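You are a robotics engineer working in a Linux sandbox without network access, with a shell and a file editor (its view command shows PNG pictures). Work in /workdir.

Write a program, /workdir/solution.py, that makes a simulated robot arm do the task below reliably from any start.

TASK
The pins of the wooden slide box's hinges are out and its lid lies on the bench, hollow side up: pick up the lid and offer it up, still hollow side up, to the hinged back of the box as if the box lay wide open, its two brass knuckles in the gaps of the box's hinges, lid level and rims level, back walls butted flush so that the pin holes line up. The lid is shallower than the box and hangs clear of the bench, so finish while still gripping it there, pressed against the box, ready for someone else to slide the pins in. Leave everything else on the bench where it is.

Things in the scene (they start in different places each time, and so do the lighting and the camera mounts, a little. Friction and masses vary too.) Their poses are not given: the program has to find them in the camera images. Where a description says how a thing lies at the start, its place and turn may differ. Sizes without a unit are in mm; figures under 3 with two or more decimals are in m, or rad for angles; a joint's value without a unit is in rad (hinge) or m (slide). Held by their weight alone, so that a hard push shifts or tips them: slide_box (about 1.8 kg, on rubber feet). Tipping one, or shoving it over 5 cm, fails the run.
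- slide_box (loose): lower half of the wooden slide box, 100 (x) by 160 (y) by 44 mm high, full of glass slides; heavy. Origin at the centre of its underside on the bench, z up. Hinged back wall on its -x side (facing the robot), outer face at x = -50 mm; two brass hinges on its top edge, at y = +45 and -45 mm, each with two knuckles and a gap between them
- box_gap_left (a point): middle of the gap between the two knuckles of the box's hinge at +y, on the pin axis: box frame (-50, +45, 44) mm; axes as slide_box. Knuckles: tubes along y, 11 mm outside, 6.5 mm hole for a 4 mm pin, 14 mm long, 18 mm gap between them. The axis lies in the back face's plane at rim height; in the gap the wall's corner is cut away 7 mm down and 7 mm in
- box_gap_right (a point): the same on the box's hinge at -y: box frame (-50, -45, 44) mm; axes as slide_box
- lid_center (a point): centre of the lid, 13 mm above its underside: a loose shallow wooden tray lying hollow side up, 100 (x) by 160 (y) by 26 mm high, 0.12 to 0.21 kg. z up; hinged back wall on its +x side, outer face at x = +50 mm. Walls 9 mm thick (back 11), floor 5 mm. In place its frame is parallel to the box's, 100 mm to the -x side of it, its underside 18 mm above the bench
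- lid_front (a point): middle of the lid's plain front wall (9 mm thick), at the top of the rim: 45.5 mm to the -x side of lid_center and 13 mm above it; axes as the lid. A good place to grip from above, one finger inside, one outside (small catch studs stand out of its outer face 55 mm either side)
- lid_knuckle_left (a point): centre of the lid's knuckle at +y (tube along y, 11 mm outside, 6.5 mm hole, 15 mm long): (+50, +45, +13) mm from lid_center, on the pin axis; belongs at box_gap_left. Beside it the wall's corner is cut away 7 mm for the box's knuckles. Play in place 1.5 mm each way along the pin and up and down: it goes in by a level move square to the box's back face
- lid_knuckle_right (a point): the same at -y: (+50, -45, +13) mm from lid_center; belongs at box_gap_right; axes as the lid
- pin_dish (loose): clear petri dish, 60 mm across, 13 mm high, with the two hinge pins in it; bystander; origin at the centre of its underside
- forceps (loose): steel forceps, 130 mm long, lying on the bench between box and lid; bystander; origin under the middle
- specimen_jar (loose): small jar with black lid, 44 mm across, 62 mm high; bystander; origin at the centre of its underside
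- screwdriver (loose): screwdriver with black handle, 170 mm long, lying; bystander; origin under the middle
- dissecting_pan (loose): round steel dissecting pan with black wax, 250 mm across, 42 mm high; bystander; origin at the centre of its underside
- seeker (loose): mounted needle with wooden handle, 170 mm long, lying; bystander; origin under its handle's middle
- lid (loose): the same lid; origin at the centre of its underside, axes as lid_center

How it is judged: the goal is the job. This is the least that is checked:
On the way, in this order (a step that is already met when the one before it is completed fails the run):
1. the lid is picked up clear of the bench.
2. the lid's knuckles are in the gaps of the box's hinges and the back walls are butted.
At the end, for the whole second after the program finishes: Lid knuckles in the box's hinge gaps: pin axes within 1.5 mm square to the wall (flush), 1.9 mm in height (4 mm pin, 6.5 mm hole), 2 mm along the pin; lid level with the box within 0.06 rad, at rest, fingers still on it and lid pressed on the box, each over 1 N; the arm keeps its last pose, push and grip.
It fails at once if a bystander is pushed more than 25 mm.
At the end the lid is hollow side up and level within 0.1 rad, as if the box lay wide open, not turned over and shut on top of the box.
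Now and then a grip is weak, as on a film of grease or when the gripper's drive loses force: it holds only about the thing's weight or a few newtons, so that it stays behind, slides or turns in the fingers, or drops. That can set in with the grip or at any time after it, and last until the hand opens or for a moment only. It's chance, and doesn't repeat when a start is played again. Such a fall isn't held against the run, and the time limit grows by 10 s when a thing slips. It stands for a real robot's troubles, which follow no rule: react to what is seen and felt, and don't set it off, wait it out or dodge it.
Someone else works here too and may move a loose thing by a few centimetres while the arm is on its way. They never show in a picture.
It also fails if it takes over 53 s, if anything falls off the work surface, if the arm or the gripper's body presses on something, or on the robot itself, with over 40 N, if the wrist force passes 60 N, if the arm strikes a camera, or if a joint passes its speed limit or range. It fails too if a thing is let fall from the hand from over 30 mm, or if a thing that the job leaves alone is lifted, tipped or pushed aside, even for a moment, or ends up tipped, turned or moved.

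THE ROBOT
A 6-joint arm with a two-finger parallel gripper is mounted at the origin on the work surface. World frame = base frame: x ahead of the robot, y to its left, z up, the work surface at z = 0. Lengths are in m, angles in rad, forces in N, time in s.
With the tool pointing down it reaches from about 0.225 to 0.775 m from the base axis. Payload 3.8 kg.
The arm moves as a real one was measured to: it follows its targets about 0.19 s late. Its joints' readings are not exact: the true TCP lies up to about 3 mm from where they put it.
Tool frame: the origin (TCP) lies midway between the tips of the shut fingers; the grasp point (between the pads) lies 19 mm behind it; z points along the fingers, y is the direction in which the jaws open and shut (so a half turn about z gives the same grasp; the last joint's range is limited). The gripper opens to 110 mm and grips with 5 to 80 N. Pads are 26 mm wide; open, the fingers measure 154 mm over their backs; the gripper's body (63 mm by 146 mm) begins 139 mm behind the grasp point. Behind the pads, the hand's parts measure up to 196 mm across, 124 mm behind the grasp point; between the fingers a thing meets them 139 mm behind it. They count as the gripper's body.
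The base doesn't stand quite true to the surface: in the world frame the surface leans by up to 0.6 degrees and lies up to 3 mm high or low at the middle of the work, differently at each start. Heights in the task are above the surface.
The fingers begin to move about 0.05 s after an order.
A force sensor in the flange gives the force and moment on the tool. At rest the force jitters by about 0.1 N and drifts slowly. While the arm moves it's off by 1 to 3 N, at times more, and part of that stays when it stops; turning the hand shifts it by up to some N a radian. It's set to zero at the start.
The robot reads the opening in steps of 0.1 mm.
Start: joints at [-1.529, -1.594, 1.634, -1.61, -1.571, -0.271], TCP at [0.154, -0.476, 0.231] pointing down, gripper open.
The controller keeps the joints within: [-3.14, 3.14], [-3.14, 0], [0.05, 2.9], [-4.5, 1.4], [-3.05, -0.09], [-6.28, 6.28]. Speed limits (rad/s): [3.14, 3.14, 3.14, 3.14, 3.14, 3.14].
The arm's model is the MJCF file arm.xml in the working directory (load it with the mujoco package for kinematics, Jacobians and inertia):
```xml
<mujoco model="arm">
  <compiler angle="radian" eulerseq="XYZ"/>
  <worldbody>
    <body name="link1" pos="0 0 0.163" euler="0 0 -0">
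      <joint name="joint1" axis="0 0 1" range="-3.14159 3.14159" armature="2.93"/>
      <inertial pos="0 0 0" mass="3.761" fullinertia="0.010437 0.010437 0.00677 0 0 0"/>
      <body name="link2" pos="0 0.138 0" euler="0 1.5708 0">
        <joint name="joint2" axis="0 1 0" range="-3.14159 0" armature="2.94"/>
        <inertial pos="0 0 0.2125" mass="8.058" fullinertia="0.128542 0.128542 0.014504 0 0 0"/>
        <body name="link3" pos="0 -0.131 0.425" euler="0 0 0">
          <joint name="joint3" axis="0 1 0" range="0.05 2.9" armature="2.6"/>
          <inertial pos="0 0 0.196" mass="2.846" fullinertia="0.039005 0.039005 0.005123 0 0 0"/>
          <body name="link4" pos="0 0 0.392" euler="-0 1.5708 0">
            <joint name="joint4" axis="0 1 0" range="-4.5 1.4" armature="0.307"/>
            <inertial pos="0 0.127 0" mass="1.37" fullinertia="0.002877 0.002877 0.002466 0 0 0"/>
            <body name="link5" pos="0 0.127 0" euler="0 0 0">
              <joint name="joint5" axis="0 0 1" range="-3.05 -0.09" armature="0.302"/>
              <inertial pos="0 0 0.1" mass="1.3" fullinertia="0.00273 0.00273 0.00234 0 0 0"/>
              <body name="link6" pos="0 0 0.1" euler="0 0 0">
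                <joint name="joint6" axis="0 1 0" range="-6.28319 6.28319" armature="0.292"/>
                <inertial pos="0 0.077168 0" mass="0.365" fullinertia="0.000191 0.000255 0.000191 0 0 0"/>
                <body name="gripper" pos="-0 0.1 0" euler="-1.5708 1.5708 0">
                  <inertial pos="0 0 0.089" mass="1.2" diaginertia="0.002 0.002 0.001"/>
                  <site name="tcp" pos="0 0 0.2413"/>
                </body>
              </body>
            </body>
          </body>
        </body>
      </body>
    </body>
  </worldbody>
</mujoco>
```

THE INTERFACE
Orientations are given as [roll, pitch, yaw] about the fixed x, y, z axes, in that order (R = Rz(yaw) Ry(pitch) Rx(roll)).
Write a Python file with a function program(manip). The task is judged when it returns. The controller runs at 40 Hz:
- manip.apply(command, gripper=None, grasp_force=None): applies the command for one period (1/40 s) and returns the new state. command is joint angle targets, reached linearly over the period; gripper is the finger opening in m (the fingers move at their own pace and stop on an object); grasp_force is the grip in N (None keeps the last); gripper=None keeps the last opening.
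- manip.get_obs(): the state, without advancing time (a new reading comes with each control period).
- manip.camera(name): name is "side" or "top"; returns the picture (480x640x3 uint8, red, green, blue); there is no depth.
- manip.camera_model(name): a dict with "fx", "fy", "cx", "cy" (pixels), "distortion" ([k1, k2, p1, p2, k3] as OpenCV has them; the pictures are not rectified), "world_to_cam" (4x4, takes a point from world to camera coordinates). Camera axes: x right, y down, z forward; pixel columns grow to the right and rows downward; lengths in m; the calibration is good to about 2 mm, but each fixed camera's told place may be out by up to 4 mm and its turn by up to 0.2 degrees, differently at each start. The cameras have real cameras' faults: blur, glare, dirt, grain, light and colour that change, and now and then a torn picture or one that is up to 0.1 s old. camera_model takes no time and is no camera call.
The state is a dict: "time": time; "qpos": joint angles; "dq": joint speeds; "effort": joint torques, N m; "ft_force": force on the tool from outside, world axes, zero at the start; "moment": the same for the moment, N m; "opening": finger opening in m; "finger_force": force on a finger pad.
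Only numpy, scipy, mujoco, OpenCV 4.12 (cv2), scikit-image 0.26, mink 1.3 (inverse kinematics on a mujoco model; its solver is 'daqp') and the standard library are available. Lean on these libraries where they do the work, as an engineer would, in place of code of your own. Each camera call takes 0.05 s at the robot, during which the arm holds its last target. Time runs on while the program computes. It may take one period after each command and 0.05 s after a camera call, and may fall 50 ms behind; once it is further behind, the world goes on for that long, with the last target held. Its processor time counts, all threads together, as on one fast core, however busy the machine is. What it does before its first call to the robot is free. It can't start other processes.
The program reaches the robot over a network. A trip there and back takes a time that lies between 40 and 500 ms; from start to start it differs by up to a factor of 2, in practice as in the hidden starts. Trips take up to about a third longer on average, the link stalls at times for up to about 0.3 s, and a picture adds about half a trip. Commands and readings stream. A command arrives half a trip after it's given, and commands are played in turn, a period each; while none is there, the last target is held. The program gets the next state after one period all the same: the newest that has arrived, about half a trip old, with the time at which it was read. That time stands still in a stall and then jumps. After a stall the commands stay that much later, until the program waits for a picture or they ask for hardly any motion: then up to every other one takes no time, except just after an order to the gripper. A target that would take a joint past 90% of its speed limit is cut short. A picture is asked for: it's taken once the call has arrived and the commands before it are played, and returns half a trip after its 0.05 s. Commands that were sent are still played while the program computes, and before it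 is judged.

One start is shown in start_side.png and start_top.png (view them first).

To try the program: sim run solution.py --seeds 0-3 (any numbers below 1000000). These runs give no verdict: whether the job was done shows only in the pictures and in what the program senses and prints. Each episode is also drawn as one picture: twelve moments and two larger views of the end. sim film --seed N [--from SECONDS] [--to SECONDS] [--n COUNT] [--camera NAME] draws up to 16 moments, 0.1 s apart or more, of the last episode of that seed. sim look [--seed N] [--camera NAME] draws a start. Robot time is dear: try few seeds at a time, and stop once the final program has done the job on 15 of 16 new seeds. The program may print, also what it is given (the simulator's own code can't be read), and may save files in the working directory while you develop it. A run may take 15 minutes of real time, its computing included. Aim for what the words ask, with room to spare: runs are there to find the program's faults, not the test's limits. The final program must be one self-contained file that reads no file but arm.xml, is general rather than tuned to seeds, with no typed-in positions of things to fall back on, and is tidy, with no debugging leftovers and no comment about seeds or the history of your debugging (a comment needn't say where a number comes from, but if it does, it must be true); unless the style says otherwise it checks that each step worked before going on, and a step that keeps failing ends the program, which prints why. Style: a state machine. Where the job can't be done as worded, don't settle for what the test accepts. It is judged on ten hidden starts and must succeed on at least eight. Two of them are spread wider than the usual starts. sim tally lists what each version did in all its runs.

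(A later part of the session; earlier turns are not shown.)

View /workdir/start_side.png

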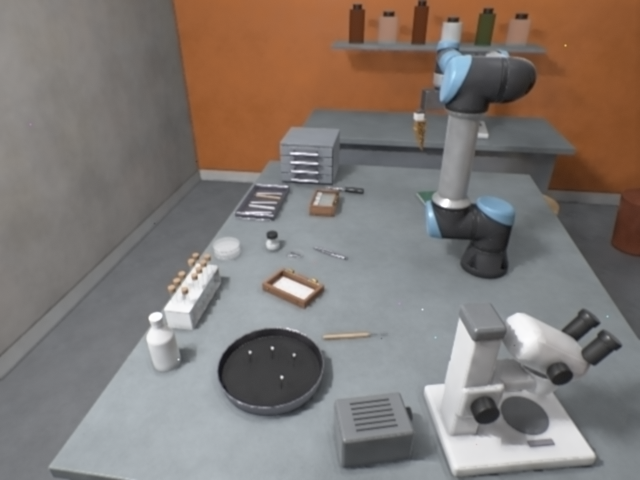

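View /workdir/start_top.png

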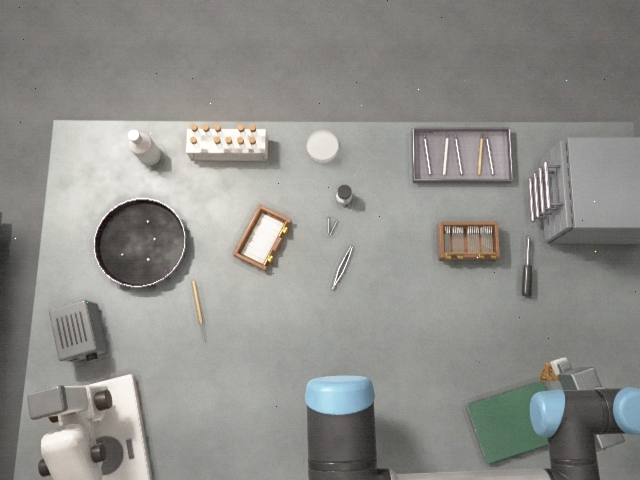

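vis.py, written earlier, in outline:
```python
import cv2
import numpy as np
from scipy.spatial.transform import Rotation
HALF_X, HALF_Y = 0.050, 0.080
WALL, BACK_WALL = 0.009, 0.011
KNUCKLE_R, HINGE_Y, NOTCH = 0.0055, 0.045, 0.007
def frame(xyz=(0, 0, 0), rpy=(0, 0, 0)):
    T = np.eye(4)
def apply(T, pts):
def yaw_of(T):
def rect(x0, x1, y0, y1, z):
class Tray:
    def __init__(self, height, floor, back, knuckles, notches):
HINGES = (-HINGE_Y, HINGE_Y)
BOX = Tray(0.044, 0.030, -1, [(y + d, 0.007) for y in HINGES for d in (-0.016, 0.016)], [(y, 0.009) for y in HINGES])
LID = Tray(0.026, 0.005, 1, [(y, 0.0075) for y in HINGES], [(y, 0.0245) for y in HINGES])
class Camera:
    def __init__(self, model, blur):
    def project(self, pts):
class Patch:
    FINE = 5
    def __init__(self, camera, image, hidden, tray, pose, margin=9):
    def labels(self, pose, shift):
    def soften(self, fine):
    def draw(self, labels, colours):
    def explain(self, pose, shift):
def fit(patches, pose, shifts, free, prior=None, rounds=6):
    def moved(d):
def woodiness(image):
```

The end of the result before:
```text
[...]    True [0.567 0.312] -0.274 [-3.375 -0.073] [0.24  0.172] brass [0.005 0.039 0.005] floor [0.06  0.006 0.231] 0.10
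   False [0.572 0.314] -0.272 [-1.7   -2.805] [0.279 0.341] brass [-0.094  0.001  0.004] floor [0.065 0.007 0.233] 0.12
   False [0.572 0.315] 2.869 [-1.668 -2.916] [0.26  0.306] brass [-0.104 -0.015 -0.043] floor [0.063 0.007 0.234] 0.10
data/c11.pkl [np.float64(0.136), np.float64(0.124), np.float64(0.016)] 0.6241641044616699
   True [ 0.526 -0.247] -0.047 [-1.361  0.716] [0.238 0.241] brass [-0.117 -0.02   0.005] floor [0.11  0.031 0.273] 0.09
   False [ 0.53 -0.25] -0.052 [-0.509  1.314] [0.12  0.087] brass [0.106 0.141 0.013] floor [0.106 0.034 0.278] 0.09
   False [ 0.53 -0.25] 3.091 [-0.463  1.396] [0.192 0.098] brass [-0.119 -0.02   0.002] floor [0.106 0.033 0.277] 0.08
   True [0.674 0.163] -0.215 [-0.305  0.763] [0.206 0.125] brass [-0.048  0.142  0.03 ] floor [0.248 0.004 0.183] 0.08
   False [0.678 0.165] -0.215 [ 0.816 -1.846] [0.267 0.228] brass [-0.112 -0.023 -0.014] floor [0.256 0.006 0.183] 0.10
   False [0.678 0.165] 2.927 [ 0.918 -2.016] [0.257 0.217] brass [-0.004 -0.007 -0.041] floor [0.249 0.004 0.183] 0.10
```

```bash
cd /workdir; cat > arm.py <<'E'
import mink
import mujoco

DT = 1 / 40
HAND_TO_TOOL = np.array([[0, 1, 0], [1, 0, 0], [0, 0, -1.0]])

def wrap(a):
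    return (a + np.pi) % (2 * np.pi) - np.pi

class Arm:
    def __init__(self):
        self.model = mujoco.MjModel.from_xml_path("arm.xml")
        self.data = mujoco.MjData(self.model)
        self.ik = mink.Configuration(self.model)
        self.task = mink.FrameTask("tcp", "site", position_cost=1.0, orientation_cost=0.3)
    def connect(self, manip):
        self.manip = manip
        self.obs = manip.get_obs()
        self.ik.update(self.obs["qpos"])
        self.target = self.hand()
        self.log=[]; self.tag=''
    def hand(self):
        self.data.qpos[:] = self.obs["qpos"]
        mujoco.mj_kinematics(self.model, self.data)
        T = np.eye(4)
        T[:3, :3] = self.data.site_xmat[0].reshape(3, 3) @ HAND_TO_TOOL
        T[:3, 3] = self.data.site_xpos[0]
        return T
    def step(self, T=None, **grip):
        if T is not None:
            self.target = T
            self.task.set_target(mink.SE3.from_rotation_and_translation(mink.SO3.from_matrix(T[:3, :3] @ HAND_TO_TOOL), T[:3, 3]))
            for _ in range(2):
                self.ik.integrate_inplace(mink.solve_ik(self.ik, [self.task], 1.0, "daqp", damping=1e-8), 1.0)
        self.obs = self.manip.apply(self.ik.q, **grip)
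        self.log.append((self.tag,self.target.copy(),self.hand(),dict(self.obs)))
    def wait(self,t,**grip):
        for _ in range(round(t/DT)): self.step(**grip)
    def move(self,T,t,**grip):
        A=self.target; r=Rotation.from_matrix(A[:3,:3].T@T[:3,:3]).as_rotvec()
        n=round(t/DT)
        for i in range(1,n+1):
            u=i/n; s=u**3*(10-15*u+6*u*u)
            M=np.eye(4); M[:3,3]=A[:3,3]+s*(T[:3,3]-A[:3,3]); M[:3,:3]=A[:3,:3]@Rotation.from_rotvec(s*r).as_matrix()
            self.step(M,**grip)
E
cat > e1_main.py <<'E'
import pickle,os
def program(manip):
    arm=Arm(); arm.connect(manip)
    cm={n:manip.camera_model(n) for n in('top','side')}
    cams=[Camera(cm['top'],0.7),Camera(cm['side'],1.0)]
    shots=[]
    def look(tag):
        ims=[manip.camera(n) for n in('top','side')]
        shots.append((tag,ims,dict(arm.obs),arm.hand()))
        return [i.astype(np.float32) for i in ims]
    def guarded(d,v,dist,thr):
        f0=np.mean([l[3]['ft_force'] for l in arm.log[-6:]],0)
        for i in range(int(dist/v/DT)):
            arm.step(arm.target@frame(np.array(d)*v*DT))
            if -(arm.obs['ft_force']-f0)@arm.target[:3,:3]@d>thr: return arm.hand()
    ims=look('start'); hid=np.zeros((480,640),bool)
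    res=[]
    for P,_ in find_rims(cams[0],ims[0]):
        r=[]
        for tray,flip in((BOX,0),(LID,0),(LID,np.pi)):
            T=P@frame(rpy=(0,0,flip)); p=Patch(cams[0],ims[0],hid,tray,T); T,_=fit([p],T,[[0,0]],[0,1,5]); e=p.explain(T,0)
            r.append((e['colours'][-1,1]-e['colours'][tray.names.index('rim'),1],T))
        res.append(r)
    if res[0][0][0]<res[1][0][0]: res=res[::-1]
    box=res[0][0][1]; lid=max(res[1][1:],key=lambda r:r[0])[1]
    try:
        G=frame((-0.0455,0,0.007))
        if abs(wrap(yaw_of(lid)-yaw_of(arm.target)-0.7))>np.pi/2: G=G@frame(rpy=(0,0,np.pi))
        up=lambda z:frame((0,0,z))
        arm.tag='go'; arm.move(up(0.09)@lid@G,2.5,gripper=0.04); arm.wait(0.4); look('hover')
        arm.tag='down'; arm.move(up(0.010)@lid@G,1.0); arm.wait(0.5)
        arm.tag='floor'; H=guarded([0,0,-1],0.008,0.025,2); arm.wait(0.5); print('floor',H[2,3])
        T=arm.target.copy(); T[2,3]=H[2,3]+0.002; arm.move(T,0.3); arm.wait(0.3)
        arm.tag='close'; arm.wait(1.2,gripper=0,grasp_force=60); look('grip')
        arm.tag='lift'; arm.move(up(0.07)@T,1.0); arm.wait(0.6); look('lift')
        arm.tag='carry'; arm.move(up(0.07)@box@frame((-0.13,0,0))@G,3); arm.wait(0.4);look('high')
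        dz=T[2,3]-0.007
        arm.tag='lower'; arm.move(up(0.018+dz)@box@frame((-0.13,0,0))@G,1); arm.wait(0.6); look('pre');look('pre2')
        arm.tag='in'; s=np.sign(G[0,0]); H=guarded([s,0,0],0.006,0.04,2); arm.wait(1.0); look('in')
        print(np.linalg.inv(box)@H@np.linalg.inv(G))
    finally:
        k=os.getpid(); pickle.dump(dict(cm=cm,shots=shots,log=arm.log,box=box,lid=lid,G=G),open(f'/workdir/data/e{k}.pkl','wb')); print(k)
E
cat vis.py arm.py e1_main.py > e1.py; sim run e1.py --seeds 0-3
```

```text
seed 0: ran (24.83 s, 0.62 s of it while the program computed)
  peaks (forces smoothed over 0.04 s; joint_speed as a share of its limit): {'wrist_N': 13.06, 'joint_speed': 0.28}
  printed:
    floor 0.005547849566001517
    [[ 9.99999786e-01  3.72574860e-05  6.52742436e-04 -1.06411937e-01]
     [-3.74480855e-05  9.99999957e-01  2.91988103e-04 -1.03027536e-04]
     [-6.52731529e-04 -2.92012485e-04  9.99999744e-01  1.83307574e-02]
     [ 0.00000000e+00  0.00000000e+00  0.00000000e+00  1.00000000e+00]]
    5485
seed 1: ran (24.49 s, 0.68 s of it while the program computed)
  peaks (forces smoothed over 0.04 s; joint_speed as a share of its limit): {'wrist_N': 13.66, 'joint_speed': 0.58}
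  printed:
    floor 0.002791529794302805
    [[ 9.99999589e-01  1.04441541e-04  9.00850675e-04 -1.10614422e-01]
     [-1.04004729e-04  9.99999877e-01 -4.84921750e-04  1.48829382e-04]
     [-9.00901210e-04  4.84827858e-04  9.99999477e-01  1.55120952e-02]
     [ 0.00000000e+00  0.00000000e+00  0.00000000e+00  1.00000000e+00]]
    5488
seed 2: ran (23.38 s, 0.62 s of it while the program computed)
  peaks (forces smoothed over 0.04 s; joint_speed as a share of its limit): {'wrist_N': 14.04, 'joint_speed': 0.28}; upsets: ['lid was moved 19 mm at 2.8 s']
  printed:
    floor 0.002066972648543497
    [[ 9.99999456e-01  1.21303594e-05  1.04345009e-03 -1.16960466e-01]
     [-1.23490462e-05  9.99999978e-01  2.09574338e-04 -5.47211809e-05]
     [-1.04344752e-03 -2.09587110e-04  9.99999434e-01  1.47277209e-02]
     [ 0.00000000e+00  0.00000000e+00  0.00000000e+00  1.00000000e+00]]
    5490
seed 3: ran (24.62 s, 0.62 s of it while the program computed)
  peaks (forces smoothed over 0.04 s; joint_speed as a share of its limit): {'wrist_N': 18.9, 'joint_speed': 0.55}; upsets: ['lid was moved 25 mm at 2.8 s']
  printed:
    floor 0.0015625182690429396
    [[ 9.99999659e-01  2.02538458e-05  8.26056187e-04 -1.12771772e-01]
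     [-1.99886089e-05  9.99999948e-01 -3.21095208e-04  1.13473558e-04]
     [-8.26062648e-04  3.21078587e-04  9.99999607e-01  1.43087490e-02]
     [ 0.00000000e+00  0.00000000e+00  0.00000000e+00  1.00000000e+00]]
    5489
seed 0 drawn, picture: /workdir/pics/film_16_0.png
seed 1 drawn, picture: /workdir/pics/film_16_1.png
seed 2 drawn, picture: /workdir/pics/film_16_2.png
seed 3 drawn, picture: /workdir/pics/film_16_3.png
4 run
```

View /workdir/pics/film_16_0.png

```bash
cd /workdir; python -c "import matplotlib" ; cat > v3.py <<'E'
import pickle,glob,sys
from vis import *
rows=[]
for f in sorted(glob.glob('data/e*.pkl')):
    d=pickle.load(open(f,'rb'))
    for k,n in enumerate(('top','side')):
        cam=Camera(d['cm'][n],1); t=[]
        for tag,ims,obs,H in d['shots']:
            if tag in('start','pre2'): continue
            P=H@np.linalg.inv(d['G']); c=P[:3,3].copy(); c[2]=0.03
            if tag in('high','pre','in'): c=(c+d['box'][:3,3])/2
            x,y=cam.project(c)[0].astype(int)
            t.append(cv2.resize(ims[k][y-55:y+55,x-70:x+70,::-1],None,fx=2.2,fy=2.2,interpolation=cv2.INTER_CUBIC))
        rows.append(np.hstack(t))
cv2.imwrite('pics/e.png',np.vstack(rows))
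E
python v3.py
```

View /workdir/pics/e.png

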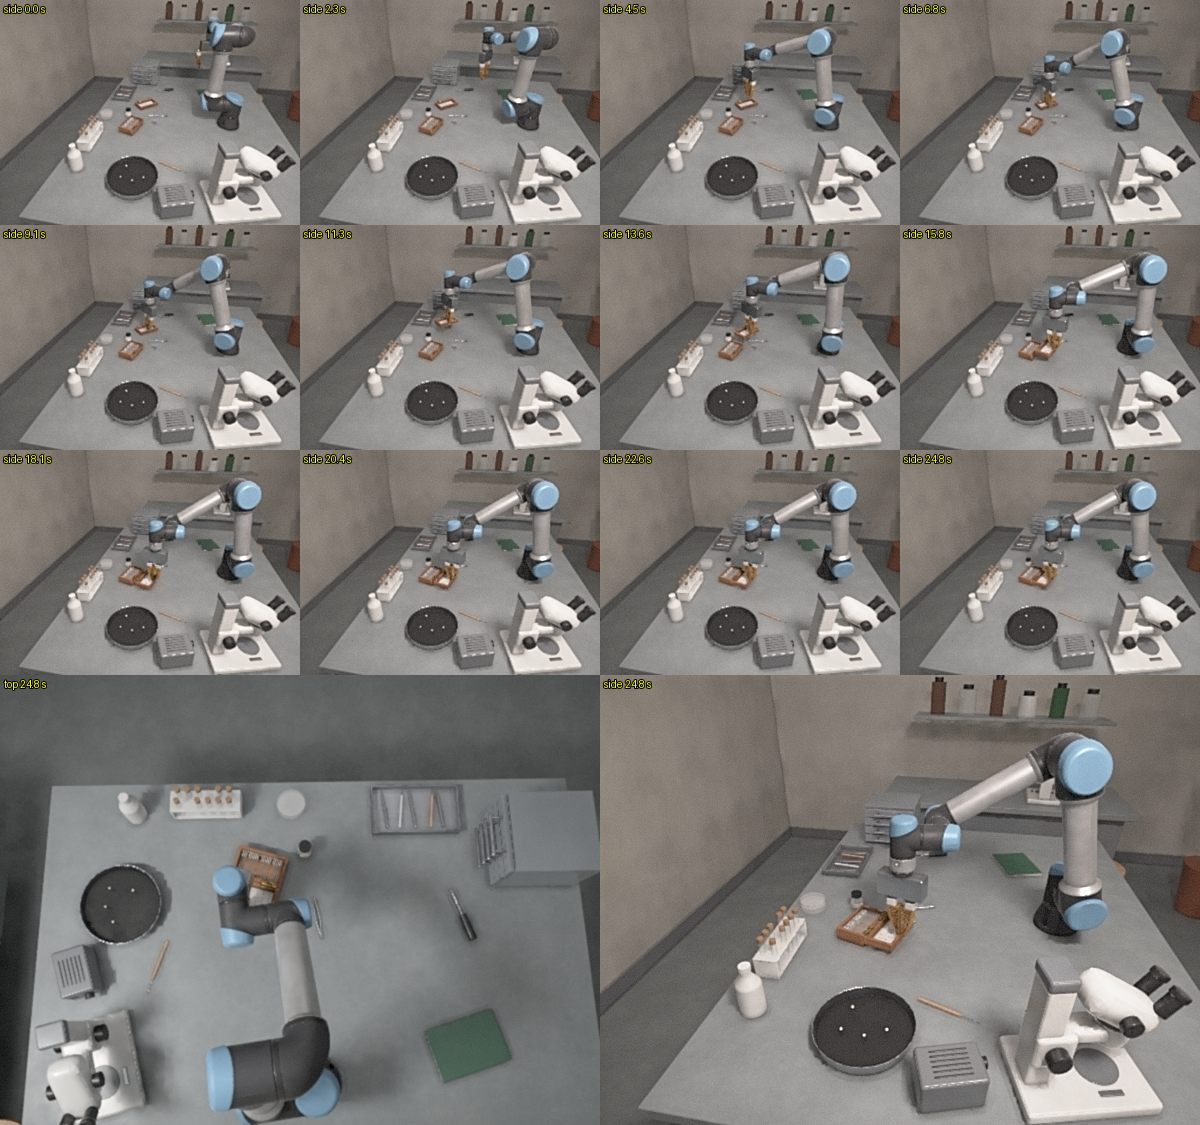

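```text
Traceback (most recent call last):
  File "<string>", line 1, in <module>
    import matplotlib
ModuleNotFoundError: No module named 'matplotlib'
```

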